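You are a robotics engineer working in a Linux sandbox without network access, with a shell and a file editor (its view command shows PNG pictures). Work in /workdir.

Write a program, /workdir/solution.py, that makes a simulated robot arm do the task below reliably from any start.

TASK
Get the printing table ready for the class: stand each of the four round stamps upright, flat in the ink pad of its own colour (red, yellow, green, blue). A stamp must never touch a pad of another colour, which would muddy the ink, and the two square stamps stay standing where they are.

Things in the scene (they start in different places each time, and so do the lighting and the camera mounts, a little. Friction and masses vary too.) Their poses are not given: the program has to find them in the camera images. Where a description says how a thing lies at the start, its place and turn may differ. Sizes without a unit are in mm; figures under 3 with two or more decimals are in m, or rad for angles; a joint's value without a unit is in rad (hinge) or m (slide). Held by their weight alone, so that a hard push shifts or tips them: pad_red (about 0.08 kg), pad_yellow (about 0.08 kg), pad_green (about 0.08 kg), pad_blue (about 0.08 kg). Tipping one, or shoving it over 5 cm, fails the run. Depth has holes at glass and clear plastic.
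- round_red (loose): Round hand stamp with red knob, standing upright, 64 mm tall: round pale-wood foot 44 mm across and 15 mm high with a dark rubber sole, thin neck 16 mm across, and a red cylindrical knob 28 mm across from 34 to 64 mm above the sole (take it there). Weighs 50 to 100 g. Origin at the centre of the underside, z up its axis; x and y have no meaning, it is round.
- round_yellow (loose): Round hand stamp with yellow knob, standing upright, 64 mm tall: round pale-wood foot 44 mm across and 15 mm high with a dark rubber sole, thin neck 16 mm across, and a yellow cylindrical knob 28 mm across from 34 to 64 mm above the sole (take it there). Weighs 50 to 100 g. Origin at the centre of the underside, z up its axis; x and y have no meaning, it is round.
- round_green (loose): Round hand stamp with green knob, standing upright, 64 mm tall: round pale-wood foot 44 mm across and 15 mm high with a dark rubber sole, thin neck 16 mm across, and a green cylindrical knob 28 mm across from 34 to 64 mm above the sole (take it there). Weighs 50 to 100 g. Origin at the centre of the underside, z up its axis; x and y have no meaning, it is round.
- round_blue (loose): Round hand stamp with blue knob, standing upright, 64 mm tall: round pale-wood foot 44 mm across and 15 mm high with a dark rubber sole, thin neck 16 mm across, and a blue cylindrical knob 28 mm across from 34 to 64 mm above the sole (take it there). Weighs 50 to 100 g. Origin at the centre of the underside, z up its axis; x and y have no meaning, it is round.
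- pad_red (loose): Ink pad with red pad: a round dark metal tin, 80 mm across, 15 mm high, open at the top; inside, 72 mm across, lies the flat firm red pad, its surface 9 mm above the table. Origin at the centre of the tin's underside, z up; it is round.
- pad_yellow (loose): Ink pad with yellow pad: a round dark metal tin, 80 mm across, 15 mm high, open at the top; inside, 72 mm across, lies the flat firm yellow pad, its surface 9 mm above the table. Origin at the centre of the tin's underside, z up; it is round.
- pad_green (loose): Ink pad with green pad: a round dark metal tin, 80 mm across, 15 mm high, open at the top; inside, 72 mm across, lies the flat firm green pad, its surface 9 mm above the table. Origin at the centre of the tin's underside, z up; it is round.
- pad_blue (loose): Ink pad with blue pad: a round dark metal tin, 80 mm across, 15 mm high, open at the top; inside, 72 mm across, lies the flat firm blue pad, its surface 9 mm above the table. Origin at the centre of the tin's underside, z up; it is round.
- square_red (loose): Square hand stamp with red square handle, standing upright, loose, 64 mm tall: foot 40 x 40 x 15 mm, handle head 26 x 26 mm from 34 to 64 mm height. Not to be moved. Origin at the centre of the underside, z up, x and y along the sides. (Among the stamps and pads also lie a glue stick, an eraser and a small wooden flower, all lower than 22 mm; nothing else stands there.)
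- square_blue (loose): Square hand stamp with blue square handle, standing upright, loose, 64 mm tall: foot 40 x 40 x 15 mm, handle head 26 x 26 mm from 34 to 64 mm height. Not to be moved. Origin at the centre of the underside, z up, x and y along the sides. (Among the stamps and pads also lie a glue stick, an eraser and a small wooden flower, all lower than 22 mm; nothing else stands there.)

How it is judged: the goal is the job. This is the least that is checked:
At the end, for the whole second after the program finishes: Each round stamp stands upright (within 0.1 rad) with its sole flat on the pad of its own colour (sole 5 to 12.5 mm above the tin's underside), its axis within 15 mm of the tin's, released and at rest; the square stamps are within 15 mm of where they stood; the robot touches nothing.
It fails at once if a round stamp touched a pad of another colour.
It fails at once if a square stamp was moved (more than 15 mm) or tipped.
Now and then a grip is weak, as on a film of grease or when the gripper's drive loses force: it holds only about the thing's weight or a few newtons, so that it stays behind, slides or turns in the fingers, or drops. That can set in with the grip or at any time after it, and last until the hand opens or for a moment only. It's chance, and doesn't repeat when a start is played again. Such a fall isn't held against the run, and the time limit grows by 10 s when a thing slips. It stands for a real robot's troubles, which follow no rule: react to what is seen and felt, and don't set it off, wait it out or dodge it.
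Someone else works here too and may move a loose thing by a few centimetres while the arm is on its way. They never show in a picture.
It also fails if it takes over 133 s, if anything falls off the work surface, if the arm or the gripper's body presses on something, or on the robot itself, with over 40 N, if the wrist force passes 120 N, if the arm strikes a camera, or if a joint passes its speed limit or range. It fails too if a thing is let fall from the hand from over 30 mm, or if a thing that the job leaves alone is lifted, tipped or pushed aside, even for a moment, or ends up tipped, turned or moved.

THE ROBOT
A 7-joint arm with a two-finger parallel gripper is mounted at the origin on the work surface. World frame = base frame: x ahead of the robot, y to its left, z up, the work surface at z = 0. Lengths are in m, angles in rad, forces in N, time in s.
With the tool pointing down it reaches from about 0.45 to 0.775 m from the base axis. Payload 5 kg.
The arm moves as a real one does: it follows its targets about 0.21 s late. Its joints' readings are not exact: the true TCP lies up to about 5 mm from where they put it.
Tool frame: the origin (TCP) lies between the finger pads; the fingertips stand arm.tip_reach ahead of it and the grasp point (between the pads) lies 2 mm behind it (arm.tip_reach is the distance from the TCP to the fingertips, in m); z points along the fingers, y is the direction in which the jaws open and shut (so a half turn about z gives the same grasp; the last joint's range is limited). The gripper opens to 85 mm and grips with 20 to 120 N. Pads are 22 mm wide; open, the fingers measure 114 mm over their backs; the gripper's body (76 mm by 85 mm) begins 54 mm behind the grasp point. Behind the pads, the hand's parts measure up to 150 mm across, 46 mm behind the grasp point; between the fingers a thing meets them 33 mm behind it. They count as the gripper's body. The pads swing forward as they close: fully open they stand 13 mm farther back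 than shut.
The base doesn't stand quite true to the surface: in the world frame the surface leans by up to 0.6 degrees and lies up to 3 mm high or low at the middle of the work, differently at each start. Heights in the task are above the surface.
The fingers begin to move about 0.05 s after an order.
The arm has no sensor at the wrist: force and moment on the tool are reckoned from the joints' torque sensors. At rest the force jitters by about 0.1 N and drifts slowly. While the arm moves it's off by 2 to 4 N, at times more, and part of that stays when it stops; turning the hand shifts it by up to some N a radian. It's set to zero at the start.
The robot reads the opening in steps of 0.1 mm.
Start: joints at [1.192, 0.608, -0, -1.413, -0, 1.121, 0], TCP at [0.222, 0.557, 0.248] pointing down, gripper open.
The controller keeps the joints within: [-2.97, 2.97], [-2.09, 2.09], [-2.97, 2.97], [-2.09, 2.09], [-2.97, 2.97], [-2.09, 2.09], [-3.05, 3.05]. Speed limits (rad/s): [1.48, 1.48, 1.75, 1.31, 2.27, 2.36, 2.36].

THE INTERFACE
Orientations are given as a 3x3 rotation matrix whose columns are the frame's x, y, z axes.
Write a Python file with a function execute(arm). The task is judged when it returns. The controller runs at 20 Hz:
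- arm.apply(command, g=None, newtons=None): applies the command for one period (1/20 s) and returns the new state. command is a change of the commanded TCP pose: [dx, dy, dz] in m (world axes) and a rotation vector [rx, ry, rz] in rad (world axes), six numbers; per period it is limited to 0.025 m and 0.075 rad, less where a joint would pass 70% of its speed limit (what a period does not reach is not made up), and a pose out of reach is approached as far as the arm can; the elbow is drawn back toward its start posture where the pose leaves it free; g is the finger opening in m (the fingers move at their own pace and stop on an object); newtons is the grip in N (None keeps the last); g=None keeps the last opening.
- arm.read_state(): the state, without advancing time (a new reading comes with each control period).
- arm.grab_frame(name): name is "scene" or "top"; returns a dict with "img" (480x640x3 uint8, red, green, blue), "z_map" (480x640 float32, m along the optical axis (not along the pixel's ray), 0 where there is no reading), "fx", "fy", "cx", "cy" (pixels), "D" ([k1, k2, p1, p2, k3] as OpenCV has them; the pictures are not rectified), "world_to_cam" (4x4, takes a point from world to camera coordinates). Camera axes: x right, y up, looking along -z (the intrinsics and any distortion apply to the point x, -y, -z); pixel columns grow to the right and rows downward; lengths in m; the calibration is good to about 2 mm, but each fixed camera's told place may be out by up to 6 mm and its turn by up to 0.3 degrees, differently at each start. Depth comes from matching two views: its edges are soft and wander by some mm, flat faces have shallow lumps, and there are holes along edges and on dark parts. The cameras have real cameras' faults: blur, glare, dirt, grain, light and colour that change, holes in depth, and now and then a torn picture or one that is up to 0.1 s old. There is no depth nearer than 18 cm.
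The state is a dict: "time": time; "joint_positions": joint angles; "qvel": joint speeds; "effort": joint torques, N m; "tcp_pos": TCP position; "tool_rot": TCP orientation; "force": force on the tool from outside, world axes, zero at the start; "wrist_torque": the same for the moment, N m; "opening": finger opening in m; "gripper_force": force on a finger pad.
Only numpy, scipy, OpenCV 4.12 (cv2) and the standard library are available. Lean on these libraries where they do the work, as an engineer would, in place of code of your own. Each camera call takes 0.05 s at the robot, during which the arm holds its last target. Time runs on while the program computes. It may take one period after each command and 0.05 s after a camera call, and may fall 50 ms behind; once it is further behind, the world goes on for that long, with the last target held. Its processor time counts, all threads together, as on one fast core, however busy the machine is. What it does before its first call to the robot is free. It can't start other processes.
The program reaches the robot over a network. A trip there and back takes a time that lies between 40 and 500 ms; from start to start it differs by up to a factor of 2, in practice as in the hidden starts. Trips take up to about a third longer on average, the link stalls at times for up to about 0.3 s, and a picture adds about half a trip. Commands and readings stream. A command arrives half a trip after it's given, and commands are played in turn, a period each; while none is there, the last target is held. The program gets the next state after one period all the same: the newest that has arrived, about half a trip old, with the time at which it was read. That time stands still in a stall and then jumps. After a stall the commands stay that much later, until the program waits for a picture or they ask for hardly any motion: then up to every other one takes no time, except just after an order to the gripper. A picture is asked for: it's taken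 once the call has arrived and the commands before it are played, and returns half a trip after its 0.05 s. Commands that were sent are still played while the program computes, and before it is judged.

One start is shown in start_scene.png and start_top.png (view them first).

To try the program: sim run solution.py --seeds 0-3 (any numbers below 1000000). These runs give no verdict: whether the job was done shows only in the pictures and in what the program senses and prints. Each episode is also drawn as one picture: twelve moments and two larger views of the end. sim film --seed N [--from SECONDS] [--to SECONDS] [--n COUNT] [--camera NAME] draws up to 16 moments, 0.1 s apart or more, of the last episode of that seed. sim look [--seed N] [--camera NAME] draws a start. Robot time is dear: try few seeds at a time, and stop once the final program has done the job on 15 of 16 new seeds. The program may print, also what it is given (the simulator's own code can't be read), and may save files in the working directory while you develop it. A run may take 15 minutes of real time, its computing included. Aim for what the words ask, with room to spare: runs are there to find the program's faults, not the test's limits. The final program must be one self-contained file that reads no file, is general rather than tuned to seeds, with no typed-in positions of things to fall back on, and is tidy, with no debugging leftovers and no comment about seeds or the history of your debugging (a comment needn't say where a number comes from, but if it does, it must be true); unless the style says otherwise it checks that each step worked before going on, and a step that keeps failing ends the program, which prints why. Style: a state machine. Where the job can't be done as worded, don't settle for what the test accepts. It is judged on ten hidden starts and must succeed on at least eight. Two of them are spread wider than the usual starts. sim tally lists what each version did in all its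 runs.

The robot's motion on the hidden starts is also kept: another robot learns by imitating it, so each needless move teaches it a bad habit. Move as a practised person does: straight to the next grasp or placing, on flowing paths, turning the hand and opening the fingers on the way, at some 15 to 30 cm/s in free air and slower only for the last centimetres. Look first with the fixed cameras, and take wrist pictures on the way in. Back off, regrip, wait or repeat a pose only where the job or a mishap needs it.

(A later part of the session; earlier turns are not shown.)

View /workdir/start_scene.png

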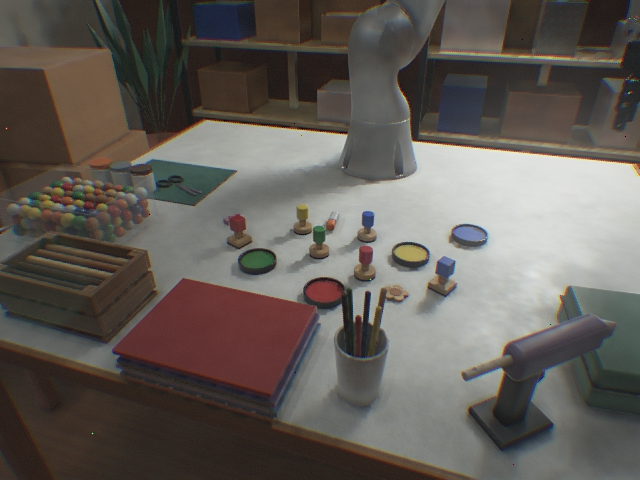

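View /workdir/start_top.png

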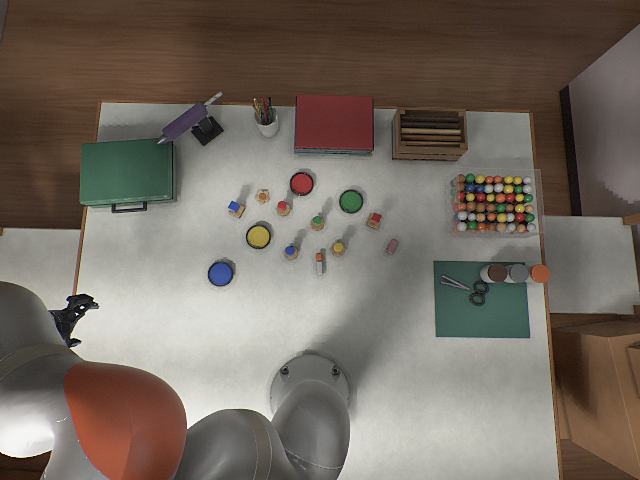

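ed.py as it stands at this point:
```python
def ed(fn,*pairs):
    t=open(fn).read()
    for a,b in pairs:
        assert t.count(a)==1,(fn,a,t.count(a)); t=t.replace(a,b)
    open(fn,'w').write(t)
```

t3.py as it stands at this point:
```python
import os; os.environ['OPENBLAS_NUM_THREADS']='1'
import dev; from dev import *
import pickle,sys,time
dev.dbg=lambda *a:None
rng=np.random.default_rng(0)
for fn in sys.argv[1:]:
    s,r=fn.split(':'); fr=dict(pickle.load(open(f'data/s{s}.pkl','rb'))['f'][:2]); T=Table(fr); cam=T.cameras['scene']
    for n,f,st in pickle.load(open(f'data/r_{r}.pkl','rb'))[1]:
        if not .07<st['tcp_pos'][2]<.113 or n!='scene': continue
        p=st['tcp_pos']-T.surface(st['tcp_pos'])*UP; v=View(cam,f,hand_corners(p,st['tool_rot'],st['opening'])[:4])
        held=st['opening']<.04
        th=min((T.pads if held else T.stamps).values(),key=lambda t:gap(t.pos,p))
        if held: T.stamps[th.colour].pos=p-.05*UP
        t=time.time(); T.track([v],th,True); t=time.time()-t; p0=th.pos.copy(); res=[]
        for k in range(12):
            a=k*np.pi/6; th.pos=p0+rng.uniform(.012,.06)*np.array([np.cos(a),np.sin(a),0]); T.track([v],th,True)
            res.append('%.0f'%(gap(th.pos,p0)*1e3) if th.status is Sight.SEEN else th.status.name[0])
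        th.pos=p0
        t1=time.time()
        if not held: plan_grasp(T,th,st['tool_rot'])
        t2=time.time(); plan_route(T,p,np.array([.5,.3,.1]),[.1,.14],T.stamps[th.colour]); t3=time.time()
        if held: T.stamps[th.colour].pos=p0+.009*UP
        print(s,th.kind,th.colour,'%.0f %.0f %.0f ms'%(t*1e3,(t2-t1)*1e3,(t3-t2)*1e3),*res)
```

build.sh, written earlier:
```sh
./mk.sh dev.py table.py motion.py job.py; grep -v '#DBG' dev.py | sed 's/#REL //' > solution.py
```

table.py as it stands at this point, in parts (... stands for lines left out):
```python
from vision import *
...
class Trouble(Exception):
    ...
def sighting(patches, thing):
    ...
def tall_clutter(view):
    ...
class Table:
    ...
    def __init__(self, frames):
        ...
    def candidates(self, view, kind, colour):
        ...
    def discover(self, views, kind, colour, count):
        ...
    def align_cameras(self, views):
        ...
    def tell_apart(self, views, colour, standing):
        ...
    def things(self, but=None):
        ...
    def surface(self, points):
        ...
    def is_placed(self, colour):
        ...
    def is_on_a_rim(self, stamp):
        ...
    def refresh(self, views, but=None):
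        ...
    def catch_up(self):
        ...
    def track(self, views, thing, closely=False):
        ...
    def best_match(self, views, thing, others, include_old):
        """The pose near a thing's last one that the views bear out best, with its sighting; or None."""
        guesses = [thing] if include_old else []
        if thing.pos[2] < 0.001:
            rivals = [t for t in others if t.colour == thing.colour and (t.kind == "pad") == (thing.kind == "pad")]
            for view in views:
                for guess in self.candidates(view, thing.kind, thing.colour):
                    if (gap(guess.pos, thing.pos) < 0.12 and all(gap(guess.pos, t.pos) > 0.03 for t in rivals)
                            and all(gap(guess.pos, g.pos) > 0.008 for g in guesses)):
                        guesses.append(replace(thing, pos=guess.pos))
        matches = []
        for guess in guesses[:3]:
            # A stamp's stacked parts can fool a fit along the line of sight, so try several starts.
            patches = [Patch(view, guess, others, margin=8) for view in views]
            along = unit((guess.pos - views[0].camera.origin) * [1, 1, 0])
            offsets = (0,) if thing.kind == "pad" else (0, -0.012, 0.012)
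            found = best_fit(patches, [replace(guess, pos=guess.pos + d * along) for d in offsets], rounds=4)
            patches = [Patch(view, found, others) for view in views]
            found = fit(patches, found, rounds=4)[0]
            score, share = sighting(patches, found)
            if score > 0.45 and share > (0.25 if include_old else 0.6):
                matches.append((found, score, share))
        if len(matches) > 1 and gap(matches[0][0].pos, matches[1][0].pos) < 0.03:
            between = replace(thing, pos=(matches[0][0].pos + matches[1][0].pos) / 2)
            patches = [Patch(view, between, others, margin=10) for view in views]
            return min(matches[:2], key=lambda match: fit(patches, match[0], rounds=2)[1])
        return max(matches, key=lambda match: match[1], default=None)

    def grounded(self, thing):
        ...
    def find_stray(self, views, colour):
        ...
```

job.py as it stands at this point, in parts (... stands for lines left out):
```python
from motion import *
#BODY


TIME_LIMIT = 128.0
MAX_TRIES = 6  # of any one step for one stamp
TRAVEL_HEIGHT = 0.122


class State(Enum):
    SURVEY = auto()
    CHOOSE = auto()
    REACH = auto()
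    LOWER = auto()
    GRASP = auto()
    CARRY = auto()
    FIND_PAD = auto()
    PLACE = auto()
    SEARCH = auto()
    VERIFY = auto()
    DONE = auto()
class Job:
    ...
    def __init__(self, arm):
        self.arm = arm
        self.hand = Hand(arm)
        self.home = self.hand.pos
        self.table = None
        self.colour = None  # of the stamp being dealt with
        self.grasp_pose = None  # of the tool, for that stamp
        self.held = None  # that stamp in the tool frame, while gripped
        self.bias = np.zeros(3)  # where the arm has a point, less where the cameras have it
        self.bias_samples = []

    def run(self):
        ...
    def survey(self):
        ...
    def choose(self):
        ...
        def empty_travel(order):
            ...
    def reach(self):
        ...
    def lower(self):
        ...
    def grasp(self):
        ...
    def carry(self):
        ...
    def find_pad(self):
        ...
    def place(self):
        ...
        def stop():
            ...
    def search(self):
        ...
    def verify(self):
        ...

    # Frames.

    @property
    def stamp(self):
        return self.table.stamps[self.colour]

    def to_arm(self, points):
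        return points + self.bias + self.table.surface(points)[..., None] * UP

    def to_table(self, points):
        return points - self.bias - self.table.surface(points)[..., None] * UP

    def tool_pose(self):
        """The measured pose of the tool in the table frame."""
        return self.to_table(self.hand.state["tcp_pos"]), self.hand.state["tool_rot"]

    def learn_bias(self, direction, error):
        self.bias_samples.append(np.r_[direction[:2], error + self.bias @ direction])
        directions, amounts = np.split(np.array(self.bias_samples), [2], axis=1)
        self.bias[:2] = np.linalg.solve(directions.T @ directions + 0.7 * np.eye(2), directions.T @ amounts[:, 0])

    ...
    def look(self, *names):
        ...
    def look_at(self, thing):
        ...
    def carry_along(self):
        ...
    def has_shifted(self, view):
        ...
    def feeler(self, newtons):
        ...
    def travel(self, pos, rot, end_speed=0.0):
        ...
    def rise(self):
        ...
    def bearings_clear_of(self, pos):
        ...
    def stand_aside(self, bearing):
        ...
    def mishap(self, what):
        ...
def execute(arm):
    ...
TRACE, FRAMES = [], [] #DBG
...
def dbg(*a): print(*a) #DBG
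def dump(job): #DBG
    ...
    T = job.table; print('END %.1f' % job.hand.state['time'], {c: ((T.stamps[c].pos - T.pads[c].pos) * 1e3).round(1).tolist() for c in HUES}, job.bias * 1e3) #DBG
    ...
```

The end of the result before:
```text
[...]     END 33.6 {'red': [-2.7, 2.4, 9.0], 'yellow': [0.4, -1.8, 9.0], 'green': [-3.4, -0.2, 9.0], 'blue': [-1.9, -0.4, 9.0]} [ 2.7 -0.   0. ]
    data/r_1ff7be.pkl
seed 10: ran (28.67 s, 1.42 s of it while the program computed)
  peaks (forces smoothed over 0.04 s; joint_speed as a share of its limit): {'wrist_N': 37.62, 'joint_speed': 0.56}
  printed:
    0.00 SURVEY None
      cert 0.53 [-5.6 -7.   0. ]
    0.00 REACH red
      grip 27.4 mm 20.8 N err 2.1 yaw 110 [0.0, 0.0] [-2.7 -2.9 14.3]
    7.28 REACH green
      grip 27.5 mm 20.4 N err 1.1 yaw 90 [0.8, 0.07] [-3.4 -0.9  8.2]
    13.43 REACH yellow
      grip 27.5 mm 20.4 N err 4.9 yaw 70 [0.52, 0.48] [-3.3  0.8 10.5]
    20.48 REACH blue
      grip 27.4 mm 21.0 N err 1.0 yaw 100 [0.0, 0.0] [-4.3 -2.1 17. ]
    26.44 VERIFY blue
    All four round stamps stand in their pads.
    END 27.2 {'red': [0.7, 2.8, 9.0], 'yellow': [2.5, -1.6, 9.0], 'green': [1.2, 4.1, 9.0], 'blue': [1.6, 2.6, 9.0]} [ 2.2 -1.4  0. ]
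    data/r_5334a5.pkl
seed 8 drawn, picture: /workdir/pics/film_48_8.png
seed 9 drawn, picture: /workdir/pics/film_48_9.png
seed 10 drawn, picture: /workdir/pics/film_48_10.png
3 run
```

```bash
cd /workdir; python3 - <<'E'
from ed import ed
ed('table.py',
('''        if len(matches) > 1 and gap(matches[0][0].pos, matches[1][0].pos) < 0.03:
            between = replace(thing, pos=(matches[0][0].pos + matches[1][0].pos) / 2)
            patches = [Patch(view, between, others, margin=10) for view in views]
            return min(matches[:2], key=lambda match: fit(patches, match[0], rounds=2)[1])
        return max(matches, key=lambda match: match[1], default=None)
''','''        if not matches:
            return None
        best = max(matches, key=lambda match: match[1])[0]
        patches = [Patch(view, best, others, margin=7) for view in views]
        best = best_fit(patches, [found for found, _ in matches if gap(found.pos, best.pos) < 0.03])
        return best, *sighting(patches, best)
'''),
("matches.append((found, score, share))","matches.append((found, score))"))
ed('job.py',
('''        self.bias = np.zeros(3)  # where the arm has a point, less where the cameras have it
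''','''        self.bias = USUAL_BIAS
'''),
("TRAVEL_HEIGHT = 0.122\n","TRAVEL_HEIGHT = 0.122\n# Where the arm has a point less where the cameras have it: in x, in y and away from the base.\nUSUAL_BIAS = np.array([0.0, 0.0, 0.003])\n"),
('''    def to_arm(self, points):
        return points + self.bias + self.table.surface(points)[..., None] * UP

    def to_table(self, points):
        return points - self.bias - self.table.surface(points)[..., None] * UP
''','''    def arm_offset(self, points):
        outward = points * [1, 1, 0] / gap(points, np.zeros(2))[..., None]
        return self.bias * [1, 1, 0] + self.bias[2] * outward + self.table.surface(points)[..., None] * UP

    def to_arm(self, points):
        return points + self.arm_offset(points)

    def to_table(self, points):
        return points - self.arm_offset(points)
'''),
('''        self.bias_samples.append(np.r_[direction[:2], error + self.bias @ direction])
        directions, amounts = np.split(np.array(self.bias_samples), [2], axis=1)
        self.bias[:2] = np.linalg.solve(directions.T @ directions + 0.7 * np.eye(2), directions.T @ amounts[:, 0])
''','''        """Take in the error left over in one direction at the stamp being gripped."""
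        effect = np.r_[direction[:2], direction @ unit(self.stamp.pos)]
        self.bias_samples.append(np.r_[effect, error + (self.bias - USUAL_BIAS) @ effect])
        effects, errors = np.split(np.array(self.bias_samples), [3], axis=1)
        self.bias = USUAL_BIAS + np.linalg.solve(effects.T @ effects + 0.4 * np.eye(3), effects.T @ errors[:, 0])
'''))
E
bash build.sh; python3 t3.py $(cat runs.txt) | awk '{m=0; for(i=8;i<=NF;i++) if($i>2) m=1; if(m) print}'
cat > harness.py <<'E'

_carry, _place = Job.carry, Job.place
N = Counter()
def carry(self):
    N['c'] += 1
    if N['c'] != 1: return _carry(self)
    h = self.hand; rng = np.random.default_rng(int(h.pos[0] * 1e4))
    oth = np.array([t.pos for t in self.table.things(but=self.stamp)])
    C = np.c_[rng.uniform(.45, .66, 300), rng.uniform(-.3, .33, 300), np.zeros(300)]
    v = View(self.table.cameras['top'], self.top0); ok = v.valid & (ndimage.median_filter(v.height, 3) > .007) & (v.height < .1)
    P = v.camera.origin + v.camera.rays[ok] * v.depth[ok, None]; P = P[gap(P, self.stamp.pos) > .04]
    c = C[cKDTree(P[:, :2]).query(C[:, :2])[0].argmax()] + UP * .12
    while True:
        r = Rotation.from_euler('z', rng.uniform(-1.6, 1.6)).as_matrix() @ h.rot @ Rotation.from_euler('y', rng.choice([-1, 1]) * 1.0).as_matrix()
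        if pose_costs(self.table, self.stamp, (c - UP * .07)[None], r[None])[0] < 5 and pose_costs(self.table, self.stamp, c[None], r[None])[0] < 5: break
    h.follow(plan_route(self.table, h.pos, c, [.16], self.stamp, .05), r)
    h.follow(descent(h.pos, self.to_arm(c - UP * .068))); h.settle(); h.release(); h.wait(lambda: False, .7)
    return self.mishap('TOPPLED')
def place(self):
    N['p'] += 1
    if N['p'] in (2, 4):
        a = self.hand.pos[0] * 1e4; self.held.pos = self.held.pos + np.array([np.cos(a), np.sin(a), 0]) * (.024 if N['p'] == 2 else .046) + [0, 0, .006]; print('ON RIM')
    return _place(self)
_sv = Job.survey
def survey(self):
    self.top0 = self.arm.grab_frame('top'); return _sv(self)
Job.carry, Job.place, Job.survey = carry, place, survey
E
cat dev.py harness.py > devh.py; sim run devh.py --seeds 11-13 > o.txt; grep -v "CHOOSE\|LOWER\|PLACE" o.txt
```

```text
1 round yellow 49 7 7 ms 3 0 0 0 0 0 0 0 0 0 0 0
2 round green 46 5 6 ms G 0 G 0 G G G 0 0 G G G
3 round yellow 51 4 7 ms 3 6 5 0 5 0 0 0 0 0 0 1
4 round green 48 4 6 ms 0 4 0 0 0 0 0 0 0 0 0 0
5 round red 49 6 6 ms 2 2 4 0 G 0 1 0 0 0 4 G
6 round blue 34 2 5 ms G 0 G G 0 3 10 1 G G G G
seed 11: ran (51.08 s, 2.16 s of it while the program computed)
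  peaks (forces smoothed over 0.04 s; joint_speed as a share of its limit): {'wrist_N': 53.13, 'joint_speed': 0.7}
  printed:
    0.00 SURVEY None
      cert 0.62 [-6.3  2.7  0. ]
    0.00 REACH green
    4.13 GRASP green
      grip 27.4 mm 20.5 N err -4.6 yaw 20 [0.95, 0.72] [-1.7 -0.5  8.3]
    5.08 CARRY green
      RESYNC [2.2 0.  0.3]
    The green stamp TOPPLED.
    11.63 SEARCH green
      stray [ 237.4 -407.4    6.5] [ 265.8 -368.5   47. ] [ 49.2  27.1 -82.8] 2.5455994309915027 (0.0, 0.275)
      stray [ 625.6 -236.    18.9] [ 684.6 -232.4   27.7] [-98.4   2.2 -17.8] 1.7498491247997732 (0.8319847012527561, 1.0)
      stray [ 636.  -227.3   15. ] [ 679.8 -236.2   23.3] [-98.7   2.6 -15.9] 1.730826592280232 (0.9105069257089089, 1.0)
    17.40 REACH red
    20.32 GRASP red
      grip 27.4 mm 21.1 N err -1.5 yaw 20 [0.98, 0.9] [-3.2  0.2  7.1]
    20.90 CARRY red
      inhand [-0.5  1.3  4.1] turn 0.14 [0.77, 0.76] lag [ -2.5  -4.6 -13.5]
      touch at -2.2 cmd -3.2 True [ 0.4  0.3  0.5  0.6  0.3  0.3  0.1 -0.1 -0.3 -0.3 -0.3 -0.4 -0.5 -0.5 -0.5 -0.5 -0.6 -0.7 -0.5 -0.4 -0.4 -0.3 -0.   2.   2. ]
    25.93 REACH green
    32.04 GRASP green
      grip 27.0 mm 22.8 N err 0.1 yaw 179 [0.84, 0.29] [-1.2  1.7  1.5]
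    32.69 CARRY green
      inhand [ 0.7  1.1 -8.6] turn 0.08 [0.0, 0.26] lag [-54.6  -5.1 -21.1]
    ON RIM
      touch at 33.0 cmd 14.3 True []
    37.65 REACH yellow
      moved pad green [-3.9 -5.   0. ] [0.91, 0.34, 1.0, 0.39]
      unseen round green Sight.GONE 0.0 1.0
      RESYNC [206.3 136.2  -2.9]
      RESYNC [180.5 184.6  -2.5]
    Stopped: the arm does not reach its target.
    END 49.6 {'red': [0.6, 1.9, 9.0], 'yellow': [-37.9, -148.6, 0.0], 'green': [3.9, 5.0, 9.0], 'blue': [-82.9, -484.0, 0.0]} [-1.3  3.6  2.8]
    data/r_6d1832.pkl
seed 12: ran (70.78 s, 4.02 s of it while the program computed)
  peaks (forces smoothed over 0.04 s; joint_speed as a share of its limit): {'wrist_N': 34.46, 'joint_speed': 0.65}
  printed:
    0.00 SURVEY None
      cert 0.52 [-0.4  1.8  0. ]
    0.00 REACH blue
    4.18 GRASP blue
      grip 27.5 mm 20.8 N err -2.1 yaw 10 [0.98, 0.9] [-4.1  1.7 10. ]
    4.84 CARRY blue
    The blue stamp TOPPLED.
    9.76 SEARCH blue
      stray [523.7 182.   96.2] [548.  186.4   0.5] [-13.3  -2.9  99.1] 0.1361314664696683 (0.0, 0.995260663507109)
      stray [374.4 228.  102.1] [374.4 228.    0. ] [  0.   0. 100.] 0.0 (0.0, 0.0)
      stray [ 466.4 -485.5   44.7] [ 459.6 -503.7    1.9] [ 6.2 26.5 96.2] 0.2757529298802919 (0.11524220207671425, 1.0)
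      stray [581.2 348.7  82.4] [563.3 345.8   3.1] [31.9 13.8 93.8] 0.3553880757227686 (0.0, 0.9926470588235294)
      stray [ 466.4 -485.5   44.7] [ 481.1 -481.1   19.8] [ 8.8 31.6 94.5] 0.33412763854446714 (0.04788160537719619, 1.0)
      stray [643.7 293.2  16.3] [661.2 337.7  22.7] [-49.7 -84.8 -18.6] 1.7583046538521614 (0.9698142924671213, 1.0)
    14.70 REACH blue
      RESYNC [-6.9  2.   1.7]
    22.20 GRASP blue
      grip 27.6 mm 19.9 N err 0.3 yaw 60 [0.58, 0.15] [-1.   1.9  0.1]
    22.81 CARRY blue
      inhand [0.3 1.5 6.3] turn 0.07 [0.0, 0.0] lag [ -1.2   0.4 -11.8]
      touch at 2.8 cmd 0.1 True [-0.3  6.8  6.8]
    27.81 REACH red
      unseen pad blue Sight.HIDDEN 0.18012378731179393 0.2505050505050505
      moved round blue [5.7 4.4 0. ] [0.69, 1.0, 0.93, 1.0]
    31.10 GRASP red
      grip 27.5 mm 20.6 N err 0.2 yaw 10 [1.0, 0.99] [-5.1  1.2 15.2]
    31.84 CARRY red
      inhand [-0.5  2.8  5.4] turn 0.11 [0.94, 0.76] lag [ 9.1 -7.6 -7.2]
    ON RIM
      touch at 4.5 cmd 0.4 True []
    34.48 REACH green
      moved round red [-15.1  -0.    0. ] [0.47, 1.0, 1.0, 1.0]
    36.61 GRASP green
      grip 27.5 mm 20.2 N err 0.6 yaw 20 [1.0, 0.86] [-1.6  1.5  5.4]
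    37.55 CARRY green
      inhand [ 3.2 -8.7  2. ] turn 0.05 [0.99, 0.63] lag [-8.2  5.6 -6.6]
      touch at -0.3 cmd -1.4 True [-0.7 -0.7 -1.  -0.5 -0.5 -0.6 -0.5 -0.3 -0.3 -0.3 -0.5  4.   4. ]
    40.59 REACH red
    42.73 GRASP red
      grip 27.9 mm 19.5 N err 1.1 yaw 20 [1.0, 1.0] [-1.6  0.1  4.7]
    43.36 CARRY red
      inhand [ 0.1 -0.4  6.2] turn 0.05 [1.0, 0.9] lag [ 2.1  0.  -6.8]
    ON RIM
      touch at -0.3 cmd -1.4 True [-0.7 -1.1 -1.1 -1.  -1.1 -0.8 -0.8 -0.8 -0.6 -0.7 -0.1  0.6  1.8  1.8]
    46.35 REACH yellow
      unseen round red Sight.GONE 0.0 1.0
    49.09 GRASP yellow
      grip 27.5 mm 20.1 N err 1.7 yaw 30 [0.91, 0.9] [-4.   4.4 12. ]
      unseen round red Sight.GONE 0.0 1.0
    49.91 CARRY yellow
      inhand [ 3.8 -6.5  2.4] turn 0.09 [1.0, 0.65] lag [-9.9  4.9 -5.9]
      unseen round red Sight.GONE 0.0 1.0
      touch at -0.5 cmd -1.5 True [-1.5 -1.4 -1.2 -1.1 -1.2 -1.5 -1.4 -1.3 -1.2 -1.2 -1.  -0.8  0.8  0.8]
    53.36 VERIFY yellow
      unseen round red Sight.GONE 0.0 1.0
      unseen round red Sight.GONE 0.0 1.0
    54.42 SEARCH red
      stray [579.6  83.2  19.8] [607.8  41.2  29.3] [-44.1  87.7 -19.3] 1.7651869431051543 (0.978160595249439, 1.0)
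      stray [584.   82.5  18.6] [601.4  39.5  23.5] [-43.9  88.4 -15.9] 1.7308060257709106 (0.993155608702118, 1.0)
    58.42 REACH red
    63.12 GRASP red
      grip 29.0 mm 19.4 N err 2.0 yaw 116 [0.0, 0.0] [-0.1 -1.   0.6]
    63.88 CARRY red
      inhand [-0.9  1.1  5.6] turn 0.10 [0.98, 0.79] lag [  1.   -1.4 -14. ]
      touch at 6.6 cmd 0.6 True []
    68.43 VERIFY red
    All four round stamps stand in their pads.
    END 69.2 {'red': [-2.5, 0.4, 9.0], 'yellow': [-0.1, 0.2, 9.0], 'green': [-0.0, 0.1, 9.0], 'blue': [5.7, 4.4, 9.0]} [0.5 1.  4.8]
    data/r_ea3d94.pkl
seed 13: stopped at 74.82 s: the program stopped with an error, or used up its computing time (74.82 s, 3.95 s of it while the program computed)
  peaks (forces smoothed over 0.04 s; joint_speed as a share of its limit): {'wrist_N': 40.4, 'joint_speed': 0.55}; upsets: ['round_red was moved 32 mm at 2.6 s']
  printed:
    Traceback (most recent call last):
      File "/workdir/devh.py", line 1159, in execute
        dump(job) #DBG
        ~~~~^^^^^
      File "/workdir/devh.py", line 1166, in dump
        n = 'data/r_%s.pkl' % os.urandom(3).hex(); print(n); pickle.dump((TRACE, FRAMES), open(n, 'wb')) #DBG
                                                             ~~~~~~~~~~~^^^^^^^^^^^^^^^^^^^^^^^^^^^^^^^^
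    OSError: [Errno 27] File too large
    0.00 SURVEY None
      cert 0.52 [8.6 2.5 0. ]
    0.00 REACH red
      moved round red [-17.6 -26.5   0. ] [0.0, 1.0, 0.91, 1.0]
    The red stamp has been moved.
    3.48 REACH red
    4.98 GRASP red
      grip 27.4 mm 20.7 N err -1.7 yaw 10 [0.94, 0.93] [1.8 2.3 8.8]
    5.65 CARRY red
    The red stamp TOPPLED.
    10.79 SEARCH red
      stray [493.6 335.9  43.6] [475.1 325.8   0.3] [ 6.  10.  99.3] 0.11732515590836377 (0.0, 0.07655502392344497)
      stray [274.6 275.8  44.5] [274.6 275.8   0. ] [  0.   0. 100.] 0.0 (0.0, 0.0)
      stray [624.3 299.   23.9] [687.3 295.5  34.3] [-97.7   1.9 -21.2] 1.78462546325887 (0.7815880708174774, 1.0)
      stray [632.2 299.3  19.2] [678.5 296.3  22.4] [-99.1   1.5 -13.2] 1.702972690109054 (0.8943460582304895, 1.0)
    16.18 REACH red
    21.77 GRASP red
      grip 27.1 mm 22.2 N err -0.1 yaw -1 [0.93, 1.0] [1.3 2.5 0.1]
    22.85 CARRY red
      inhand [-2.8  5.   3.3] turn 0.17 [0.0, 0.0] lag [-8.7 -6.6 -6. ]
      touch at 0.3 cmd -1.4 True [-0.1  0.2  0.2  0.3  0.6  0.7  0.8  0.7  0.7  0.7  2.5  2.5]
    28.70 REACH green
      moved round red [8.9 7.7 0. ] [0.71, 1.0, 0.9, 1.0]
      RESYNC [7.8 5.  0.6]
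    33.16 GRASP green
      grip 27.4 mm 20.1 N err 1.1 yaw 30 [0.96, 0.94] [3.4 2.4 2.9]
    33.82 CARRY green
      inhand [ 3.2 -5.6  5.2] turn 0.11 [0.86, 0.76] lag [-3.7  7.6 -6.1]
    ON RIM
      touch at -0.1 cmd -1.4 True [-0.9 -0.9 -0.9 -0.9 -0.9 -1.4 -1.5 -1.5 -1.5  0.2  5.5  5.5]
    36.98 REACH blue
      moved round green [10.4  1.2  0. ] [0.58, 1.0, 0.63, 1.0]
    39.56 GRASP blue
      grip 27.4 mm 21.4 N err -0.9 yaw 20 [0.94, 0.88] [1.5 2.5 1.9]
    40.50 CARRY blue
      inhand [ 0.1 -0.3  0.4] turn 0.09 [0.93, 1.0] lag [-7.2 -1.  -5.4]
      touch at -0.6 cmd -1.7 True [ 0.1 -0.3 -0.1  0.  -0.4 -0.7 -0.5 -0.4 -0.3 -0.4 -0.7 -0.5 -0.7  5.9  5.9]
    43.77 REACH yellow
    46.21 GRASP yellow
      grip 27.4 mm 20.5 N err 0.9 yaw 20 [0.91, 0.89] [3.7 2.5 5.5]
    46.85 CARRY yellow
      inhand [-1.5  4.2  0.2] turn 0.07 [0.91, 0.71] lag [-8.  -8.5 -5.8]
    ON RIM
      touch at -0.4 cmd -1.5 True [0.4 0.6 0.5 0.6 0.5 0.6 0.5 0.3 0.3 0.5 0.5 0.5 4.  4. ]
    50.75 REACH green
      unseen round yellow Sight.GONE 0.0 1.0
    52.95 GRASP green
      grip 27.4 mm 21.9 N err -2.0 yaw 20 [0.86, 0.89] [1.  3.7 4.4]
      unseen round yellow Sight.GONE 0.0 1.0
    53.62 CARRY green
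      inhand [ 0.  -0.   4.9] turn 0.28 [0.92, 0.91] lag [-1.4  0.  -6.1]
      unseen round yellow Sight.GONE 0.0 1.0
      touch at -0.0 cmd -1.1 True [-1.8 -1.5 -1.3 -0.9 -1.  -0.9 -0.8 -0.9 -0.7  0.7  0.7]
    56.20 REACH red
      unseen round yellow Sight.GONE 0.0 1.0
      moved round green [12.5  5.8  0. ] [0.72, 1.0, 0.85, 1.0]
    58.45 GRASP red
      grip 27.4 mm 21.0 N err 2.2 yaw 20 [0.9, 0.89] [-0.1  4.2 13.6]
      unseen round yellow Sight.GONE 0.0 1.0
    59.11 CARRY red
      inhand [-0.8  2.1  3.7] turn 0.17 [0.92, 0.89] lag [-0.9 -1.  -5.6]
      unseen round yellow Sight.GONE 0.0 1.0
      touch at 0.0 cmd -1.2 True [0.4 0.5 0.8 0.5 0.2 0.3 0.4 0.1 0.  0.1 4.4 4.4]
    61.75 REACH green
      unseen round yellow Sight.GONE 0.0 1.0
    64.17 GRASP green
      grip 27.4 mm 21.4 N err -0.1 yaw 20 [0.95, 0.93] [0.8 4.4 7.7]
      unseen round yellow Sight.GONE 0.0 1.0
    65.09 CARRY green
      inhand [-0.5  1.3  5.6] turn 0.08 [0.97, 0.88] lag [-1.3 -0.5 -4.9]
      unseen round yellow Sight.GONE 0.0 1.0
      touch at -0.0 cmd -1.2 True [-0.9 -0.7 -0.2 -0.1 -0.1 -0.3 -0.2 -0.3 -0.2  5.3  5.3]
    67.76 VERIFY green
      unseen round yellow Sight.GONE 0.0 1.0
      unseen round yellow Sight.GONE 0.0 1.0
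    68.85 SEARCH red
      stray [ 394.4 -207.4   54.8] [ 395.  -209.3    9.4] [-11.7   5.9  99.1] 0.13122890786300848 (0.0, 0.0)
      stray [ 254.1 -308.4   45. ] [ 254.1 -308.4    0. ] [  0.   0. 100.] 0.0 (0.0, 0.0)
      unseen round yellow Sight.GONE 0.0 1.0
      stray [ 392.7 -207.    59.6] [ 393.8 -208.7   10.4] [ -1.1   1.1 100. ] 0.015518057570410745 (0.7935127820689873, 1.0)
    71.88 VERIFY red
      unseen round yellow Sight.GONE 0.0 1.0
      unseen round yellow Sight.GONE 0.0 1.0
    72.71 SEARCH yellow
      stray [ 597.9 -272.1   21.1] [ 567.5 -288.5   28. ] [ 85.1  50.6 -14.1] 1.7124903380676808 (0.9306193820713529, 1.0)
      stray [ 553.9 -295.3   44.2] [ 552.2 -301.4   -8.4] [23.9 16.9 95.6] 0.2971516872976636 (0.011473968476019874, 1.0)
      stray [ 605.9 -272.    16.2] [ 559.9 -294.1   23.4] [ 85.   50.  -16.4] 1.7357910289388947 (0.9539461134505272, 1.0)
    Stopped: no room or reach to move these stamps: yellow.
    END 74.8 {'red': [1.4, 2.5, 9.0], 'yellow': [67.6, 32.9, 23.4], 'green': [0.2, 0.9, 9.0], 'blue': [-0.2, 1.9, 9.0]} [-0.2  1.1  4.3]
    data/r_2c17eb.pkl
seed 11 drawn, picture: /workdir/pics/film_51_11.png
seed 12 drawn, picture: /workdir/pics/film_51_12.png
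seed 13 drawn, picture: /workdir/pics/film_51_13.png
3 run
```

```bash
cd /workdir; sim film --seed 11 --from 26 --to 42 --n 16; python3 - <<'E'
from dev import *
import pickle
np.set_printoptions(precision=2,suppress=True,linewidth=200)
for fn,a,b in (('6d1832',25.5,44),('ea3d94',14.5,30)):
  T,F=pickle.load(open(f'data/r_{fn}.pkl','rb')); print(fn)
  for p,s in T[::8]:
    if a<s['time']<b: print('%.1f'%s['time'],(p*1e3).round(),(s['tcp_pos']*1e3).round(),s['joint_positions'],joint_angles(s['tcp_pos'][None],s['tool_rot'][None])[0],'%.2f'%(np.abs(s['qvel'])/JOINT_SPEEDS*.6).max())
E
```

View /workdir/pics/film_51_12.png

```text
picture: /workdir/pics/part_0_11.png
6d1832
25.8 [ 448. -342.   58.] [ 448. -342.   58.] [-0.64  0.82 -0.01 -1.63  0.02  0.7  -1.01] [-0.65  0.82  0.   -1.63  0.    0.7  -1.  ] 0.00
26.2 [ 456. -337.  108.] [ 448. -342.   62.] [-0.64  0.81 -0.01 -1.63  0.01  0.7  -1.01] [-0.65  0.81  0.   -1.63  0.    0.7  -1.  ] 0.08
26.6 [ 495. -313.  123.] [ 464. -333.  111.] [-0.6   0.73 -0.01 -1.62 -0.02  0.77 -1.  ] [-0.61  0.73  0.   -1.62 -0.03  0.77 -1.  ] 0.18
27.0 [ 520. -291.  123.] [ 498. -311.  122.] [-0.47  0.68 -0.04 -1.7  -0.2   0.62 -1.09] [-0.49  0.68  0.   -1.7  -0.24  0.62 -1.06] 0.26
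27.4 [ 533. -276.  123.] [ 521. -292.  122.] [-0.3   0.65 -0.14 -1.83 -0.43  0.36 -1.17] [-0.4   0.65  0.   -1.83 -0.63  0.4  -1.01] 0.31
27.8 [ 541. -267.  123.] [ 534. -276.  122.] [-0.12  0.66 -0.31 -1.92 -0.6   0.14 -1.2 ] [-0.36  0.63  0.   -1.92 -1.18  0.27 -0.72] 0.26
28.2 [ 549. -260.  123.] [ 542. -266.  122.] [ 0.03  0.69 -0.47 -1.97 -0.64 -0.02 -1.26] [-0.35  0.64  0.   -1.97 -1.73  0.23 -0.33] 0.22
28.6 [ 561. -251.  123.] [ 550. -259.  122.] [ 0.13  0.74 -0.6  -2.01 -0.62 -0.18 -1.38] [-0.35  0.64  0.   -2.01 -2.24  0.25  0.02] 0.19
29.0 [ 585. -241.  122.] [ 563. -251.  122.] [ 0.22  0.82 -0.72 -2.05 -0.6  -0.41 -1.57] [-0.37  0.66  0.   -2.05 -2.79  0.34  0.3 ] 0.29
29.4 [ 621. -234.  118.] [ 589. -242.  122.] [ 0.23  0.92 -0.8  -2.05 -0.63 -0.71 -1.86] [-0.42  0.71  0.   -2.05  2.97  0.49  0.38] 0.35
29.8 [ 632. -232.   83.] [ 623. -234.  115.] [ 0.12  1.01 -0.79 -1.96 -0.72 -0.95 -2.19] [-0.5   0.8   0.   -1.96  2.52  0.59  0.33] 0.24
30.2 [ 632. -232.   37.] [ 632. -232.   75.] [ 0.05  1.08 -0.7  -1.9  -0.69 -1.   -2.34] [-0.51  0.91  0.   -1.9   2.48  0.66  0.25] 0.18
30.6 [ 632. -232.   31.] [ 632. -232.   38.] [-0.04  1.12 -0.58 -1.87 -0.63 -0.98 -2.45] [-0.51  1.    0.   -1.87  2.52  0.71  0.2 ] 0.14
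31.0 [ 632. -232.   29.] [ 632. -232.   31.] [-0.12  1.1  -0.48 -1.86 -0.63 -0.94 -2.54] [-0.51  1.01  0.   -1.86  2.53  0.72  0.19] 0.16
31.4 [ 632. -232.   26.] [ 632. -232.   28.] [-0.21  1.07 -0.37 -1.86 -0.64 -0.88 -2.64] [-0.51  1.02  0.   -1.86  2.53  0.72  0.19] 0.17
31.8 [ 632. -232.   25.] [ 632. -232.   26.] [-0.3   1.05 -0.25 -1.85 -0.63 -0.83 -2.74] [-0.51  1.03  0.   -1.85  2.53  0.72  0.18] 0.16
32.2 [ 632. -232.   25.] [ 632. -232.   25.] [-0.38  1.04 -0.16 -1.85 -0.63 -0.79 -2.82] [-0.51  1.03  0.   -1.85  2.53  0.72  0.18] 0.11
32.9 [ 632. -231.   53.] [ 632. -232.   25.] [-0.43  1.03 -0.09 -1.85 -0.62 -0.76 -2.87] [-0.51  1.03  0.   -1.85  2.53  0.72  0.18] 0.03
33.3 [ 610. -200.  144.] [ 631. -229.   72.] [-0.45  0.91 -0.06 -1.9  -0.66 -0.7  -2.85] [-0.51  0.91  0.   -1.9   2.49  0.67  0.24] 0.39
33.7 [ 578. -145.  148.] [ 604. -187.  141.] [-0.38  0.7  -0.08 -2.05 -0.69 -0.61 -2.94] [-0.45  0.7   0.   -2.05  2.48  0.58  0.14] 0.33
34.1 [ 565. -109.  147.] [ 594. -152.  144.] [-0.07  0.68 -0.37 -2.09 -0.79 -0.63 -3.05] [-0.38  0.64  0.   -2.09  2.49  0.5  -0.2 ] 0.68
34.5 [563. -82. 147.] [ 593. -126.  141.] [ 0.36  0.81 -0.82 -2.09 -0.91 -0.74 -3.05] [-0.31  0.62  0.   -2.09  2.56  0.39 -0.6 ] 0.67
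34.7 [570. -64. 147.] [ 592. -112.  140.] [ 0.56  0.95 -1.04 -2.09 -0.95 -0.83 -3.05] [-0.26  0.6   0.   -2.09  2.67  0.33 -0.88] 0.51
35.3 [584. -50. 147.] [597. -91. 143.] [ 0.78  1.24 -1.33 -2.07 -0.98 -1.   -3.05] [-0.17  0.59  0.   -2.07  2.97  0.25 -1.46] 0.40
35.7 [607. -36. 147.] [609. -77. 144.] [ 0.87  1.51 -1.52 -2.04 -0.96 -1.15 -3.05] [-0.1   0.6   0.   -2.04 -2.91  0.21 -2.07] 0.46
36.1 [647. -21. 144.] [630. -64. 145.] [ 0.9   1.77 -1.71 -1.98 -0.92 -1.28 -3.05] [-0.04  0.62  0.   -1.98 -2.47  0.21 -2.73] 0.46
36.5 [690.  -6.  93.] [669. -47. 147.] [ 0.83  2.04 -1.97 -1.87 -0.84 -1.4  -3.05] [ 0.02  0.68  0.   -1.87 -2.01  0.25  2.84] 0.38
37.4 [695.  15.  75.] [750.   3.  94.] [ 0.82  2.09 -2.02 -1.56 -0.95 -1.19 -3.05] [ 0.15  0.92  0.   -1.56 -1.6   0.4   2.21] 0.03
37.8 [694.  16. 103.] [754.  22.  96.] [ 0.84  2.08 -2.03 -1.53 -0.98 -1.18 -3.02] [ 0.18  0.93  0.   -1.53 -1.52  0.41  2.15] 0.04
38.2 [630.  48. 121.] [744.  30. 118.] [ 0.85  2.07 -2.06 -1.57 -1.   -1.24 -3.02] [ 0.2   0.87  0.   -1.57 -1.46  0.42  2.09] 0.24
38.5 [602.  44. 121.] [705.  72. 132.] [ 0.87  2.09 -2.18 -1.61 -0.99 -1.47 -3.05] [ 0.25  0.79  0.   -1.61 -1.1   0.43  1.7 ] 0.27
39.0 [590.  34. 121.] [698.  94. 141.] [ 0.77  2.09 -2.35 -1.53 -0.93 -1.68 -3.05] [ 0.26  0.79  0.   -1.53 -0.7   0.52  1.25] 0.21
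39.4 [580.  19. 121.] [700.  96. 147.] [ 0.65  2.09 -2.49 -1.46 -0.84 -1.82 -3.05] [ 0.25  0.79  0.   -1.46 -0.51  0.6   0.99] 0.22
39.8 [557.  -8. 121.] [701.  88. 155.] [ 0.5   2.09 -2.68 -1.39 -0.68 -1.97 -3.05] [ 0.21  0.8   0.   -1.39 -0.35  0.71  0.75] 0.34
40.2 [511. -48. 105.] [711.  77. 141.] [ 0.29  2.06 -2.92 -1.21 -0.41 -2.08 -3.05] [ 0.17  0.9   0.   -1.21 -0.2   0.89  0.44] 0.60
41.4 [512. -47.  60.] [717.  88.  91.] [ 0.25  2.02 -2.96 -0.98 -0.31 -2.08 -3.05] [ 0.16  1.08  0.   -0.98 -0.12  1.1   0.29] 0.06
41.8 [512. -47.  49.] [718.  89.  54.] [ 0.25  2.07 -2.94 -0.97 -0.31 -2.02 -3.05] [ 0.17  1.13  0.   -0.97 -0.12  1.05  0.3 ] 0.04
42.2 [512. -47.  49.] [718.  89.  47.] [ 0.26  2.08 -2.94 -0.97 -0.31 -2.01 -3.05] [ 0.17  1.15  0.   -0.97 -0.12  1.04  0.3 ] 0.00
42.6 [512. -47.  49.] [718.  89.  47.] [ 0.26  2.08 -2.94 -0.97 -0.31 -2.01 -3.05] [ 0.17  1.15  0.   -0.97 -0.12  1.04  0.3 ] 0.00
43.0 [512. -47.  49.] [718.  89.  47.] [ 0.26  2.08 -2.94 -0.97 -0.31 -2.01 -3.05] [ 0.17  1.15  0.   -0.97 -0.12  1.04  0.3 ] 0.00
43.4 [709.  83.  47.] [718.  89.  47.] [ 0.26  2.08 -2.94 -0.97 -0.31 -2.01 -3.05] [ 0.17  1.15  0.   -0.97 -0.12  1.04  0.3 ] 0.00
43.8 [649.  44.  47.] [710.  80.  52.] [ 0.24  2.09 -2.96 -1.01 -0.3  -2.05 -3.05] [ 0.15  1.12  0.   -1.01 -0.12  1.04  0.3 ] 0.09
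ea3d94
15.6 [239. 468. 222.] [196. 486. 241.] [ 1.21  0.46 -0.02 -1.67  0.01  1.01 -0.  ] [ 1.19  0.46  0.   -1.67 -0.    1.01  0.01] 0.06
16.0 [337. 427. 188.] [254. 462. 215.] [ 1.09  0.46 -0.04 -1.75  0.02  0.86 -0.13] [ 1.07  0.46  0.   -1.75  0.    0.86 -0.11] 0.32
16.4 [422. 391. 168.] [349. 423. 185.] [ 0.83  0.46  0.01 -1.88  0.13  0.54 -0.4 ] [ 0.84  0.47  0.   -1.88  0.14  0.54 -0.41] 0.57
16.9 [477. 368. 157.] [429. 388. 166.] [ 0.49  0.52  0.19 -1.91  0.27  0.33 -0.72] [ 0.65  0.52  0.   -1.91  0.53  0.36 -0.94] 0.52
17.2 [532. 345. 145.] [483. 365. 154.] [ 0.2   0.62  0.41 -1.9   0.33  0.2  -0.93] [ 0.52  0.58  0.   -1.9   1.02  0.33 -1.51] 0.50
17.6 [621. 307. 120.] [543. 340. 138.] [-0.13  0.81  0.68 -1.86  0.28  0.08 -1.11] [ 0.38  0.68  0.   -1.86  1.53  0.42 -2.1 ] 0.64
18.0 [640. 299.  72.] [615. 310. 112.] [-0.42  1.14  0.92 -1.76  0.12  0.   -1.29] [ 0.23  0.86  0.   -1.76  1.83  0.64 -2.48] 0.44
18.4 [640. 299.  33.] [632. 301.  67.] [-0.46  1.31  0.95 -1.7   0.04 -0.03 -1.35] [ 0.2   0.99  0.   -1.7   1.93  0.7  -2.61] 0.22
18.9 [640. 299.  29.] [633. 301.  35.] [-0.46  1.39  0.95 -1.67 -0.01 -0.05 -1.37] [ 0.2   1.06  0.   -1.67  1.98  0.72 -2.67] 0.04
19.2 [640. 299.  26.] [633. 301.  30.] [-0.46  1.4   0.94 -1.67 -0.02 -0.05 -1.36] [ 0.2   1.07  0.   -1.66  1.98  0.72 -2.67] 0.01
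19.6 [640. 299.  24.] [633. 301.  28.] [-0.46  1.41  0.94 -1.66 -0.03 -0.05 -1.36] [ 0.2   1.07  0.   -1.66  1.99  0.72 -2.68] 0.01
20.1 [640. 299.  22.] [633. 301.  25.] [-0.46  1.41  0.94 -1.66 -0.04 -0.05 -1.35] [ 0.2   1.08  0.   -1.66  1.99  0.73 -2.68] 0.01
20.4 [640. 299.  22.] [633. 301.  24.] [-0.46  1.41  0.94 -1.66 -0.05 -0.05 -1.35] [ 0.2   1.08  0.   -1.66  1.99  0.73 -2.68] 0.01
20.9 [640. 299.  22.] [633. 301.  24.] [-0.46  1.41  0.94 -1.66 -0.06 -0.05 -1.34] [ 0.2   1.08  0.   -1.66  1.99  0.73 -2.68] 0.01
21.2 [640. 299.  22.] [633. 301.  24.] [-0.46  1.41  0.94 -1.66 -0.06 -0.05 -1.34] [ 0.2   1.08  0.   -1.66  1.99  0.73 -2.68] 0.00
21.6 [640. 299.  22.] [633. 301.  24.] [-0.46  1.41  0.94 -1.66 -0.06 -0.05 -1.34] [ 0.2   1.08  0.   -1.66  1.99  0.73 -2.68] 0.00
22.0 [640. 299.  22.] [636. 300.  24.] [-0.46  1.42  0.95 -1.65 -0.07 -0.05 -1.34] [ 0.19  1.09  0.   -1.65  1.99  0.73 -2.68] 0.07
22.4 [640. 299.  22.] [640. 299.  22.] [-0.48  1.45  0.97 -1.64 -0.09 -0.04 -1.36] [ 0.19  1.1   0.   -1.64  1.99  0.75 -2.7 ] 0.01
23.1 [639. 299.  62.] [640. 299.  23.] [-0.48  1.45  0.97 -1.64 -0.08 -0.04 -1.36] [ 0.19  1.1   0.   -1.64  1.99  0.75 -2.69] 0.05
23.5 [624. 310. 144.] [638. 300.  84.] [-0.48  1.31  0.98 -1.7  -0.02 -0.02 -1.3 ] [ 0.19  0.97  0.   -1.7   1.92  0.72 -2.59] 0.40
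23.9 [607. 322. 145.] [620. 312. 137.] [-0.38  1.05  0.89 -1.75  0.14  0.05 -1.13] [ 0.24  0.81  0.   -1.75  1.73  0.59 -2.26] 0.42
24.3 [597. 329. 145.] [605. 323. 142.] [-0.17  0.87  0.66 -1.71  0.27  0.18 -0.9 ] [ 0.3   0.75  0.   -1.71  1.37  0.48 -1.72] 0.35
24.7 [586. 336. 145.] [595. 330. 143.] [ 0.04  0.79  0.44 -1.64  0.31  0.36 -0.67] [ 0.35  0.74  0.   -1.64  0.92  0.5  -1.13] 0.33
25.1 [569. 348. 144.] [584. 338. 143.] [ 0.23  0.79  0.24 -1.51  0.28  0.62 -0.39] [ 0.39  0.77  0.   -1.51  0.55  0.67 -0.57] 0.38
25.5 [551. 360. 144.] [567. 351. 143.] [ 0.37  0.9   0.1  -1.23  0.25  1.05 -0.02] [ 0.43  0.89  0.   -1.23  0.34  1.07 -0.07] 0.58
25.9 [532. 373. 141.] [549. 363. 143.] [ 0.41  1.07  0.07 -0.92  0.27  1.46  0.28] [ 0.45  1.07  0.   -0.92  0.33  1.47  0.25] 0.60
26.3 [520. 382.  90.] [531. 376. 135.] [ 0.42  1.27  0.09 -0.62  0.33  1.78  0.54] [ 0.45  1.27  0.   -0.62  0.4   1.79  0.51] 0.54
27.0 [519. 382.  58.] [520. 382.  80.] [ 0.42  1.45  0.12 -0.45  0.34  1.87  0.65] [ 0.45  1.45  0.   -0.45  0.45  1.88  0.63] 0.05
27.4 [519. 382.  53.] [519. 382.  58.] [ 0.42  1.49  0.14 -0.43  0.33  1.86  0.65] [ 0.45  1.49  0.   -0.43  0.45  1.87  0.62] 0.04
27.9 [519. 382.  60.] [519. 382.  54.] [ 0.42  1.5   0.15 -0.42  0.31  1.86  0.65] [ 0.45  1.5   0.   -0.42  0.45  1.87  0.62] 0.02
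28.3 [518. 350. 116.] [519. 380.  70.] [ 0.41  1.47  0.16 -0.45  0.3   1.86  0.66] [ 0.45  1.47  0.   -0.45  0.45  1.88  0.62] 0.21
28.6 [515. 288. 119.] [519. 344. 113.] [ 0.36  1.3   0.16 -0.66  0.27  1.8   0.6 ] [ 0.41  1.3   0.   -0.66  0.4   1.82  0.55] 0.55
29.1 [513. 225. 120.] [516. 283. 119.] [ 0.31  1.12  0.13 -0.97  0.18  1.59  0.45] [ 0.37  1.11  0.   -0.97  0.28  1.61  0.4 ] 0.58
29.4 [510. 154. 120.] [513. 232. 120.] [ 0.27  0.96  0.1  -1.22  0.11  1.38  0.33] [ 0.33  0.96  0.   -1.22  0.19  1.38  0.28] 0.21
29.9 [506.  81. 103.] [512. 181. 119.] [ 0.24  0.82  0.08 -1.44  0.05  1.14  0.22] [ 0.29  0.82  0.   -1.44  0.11  1.14  0.18] 0.56
```

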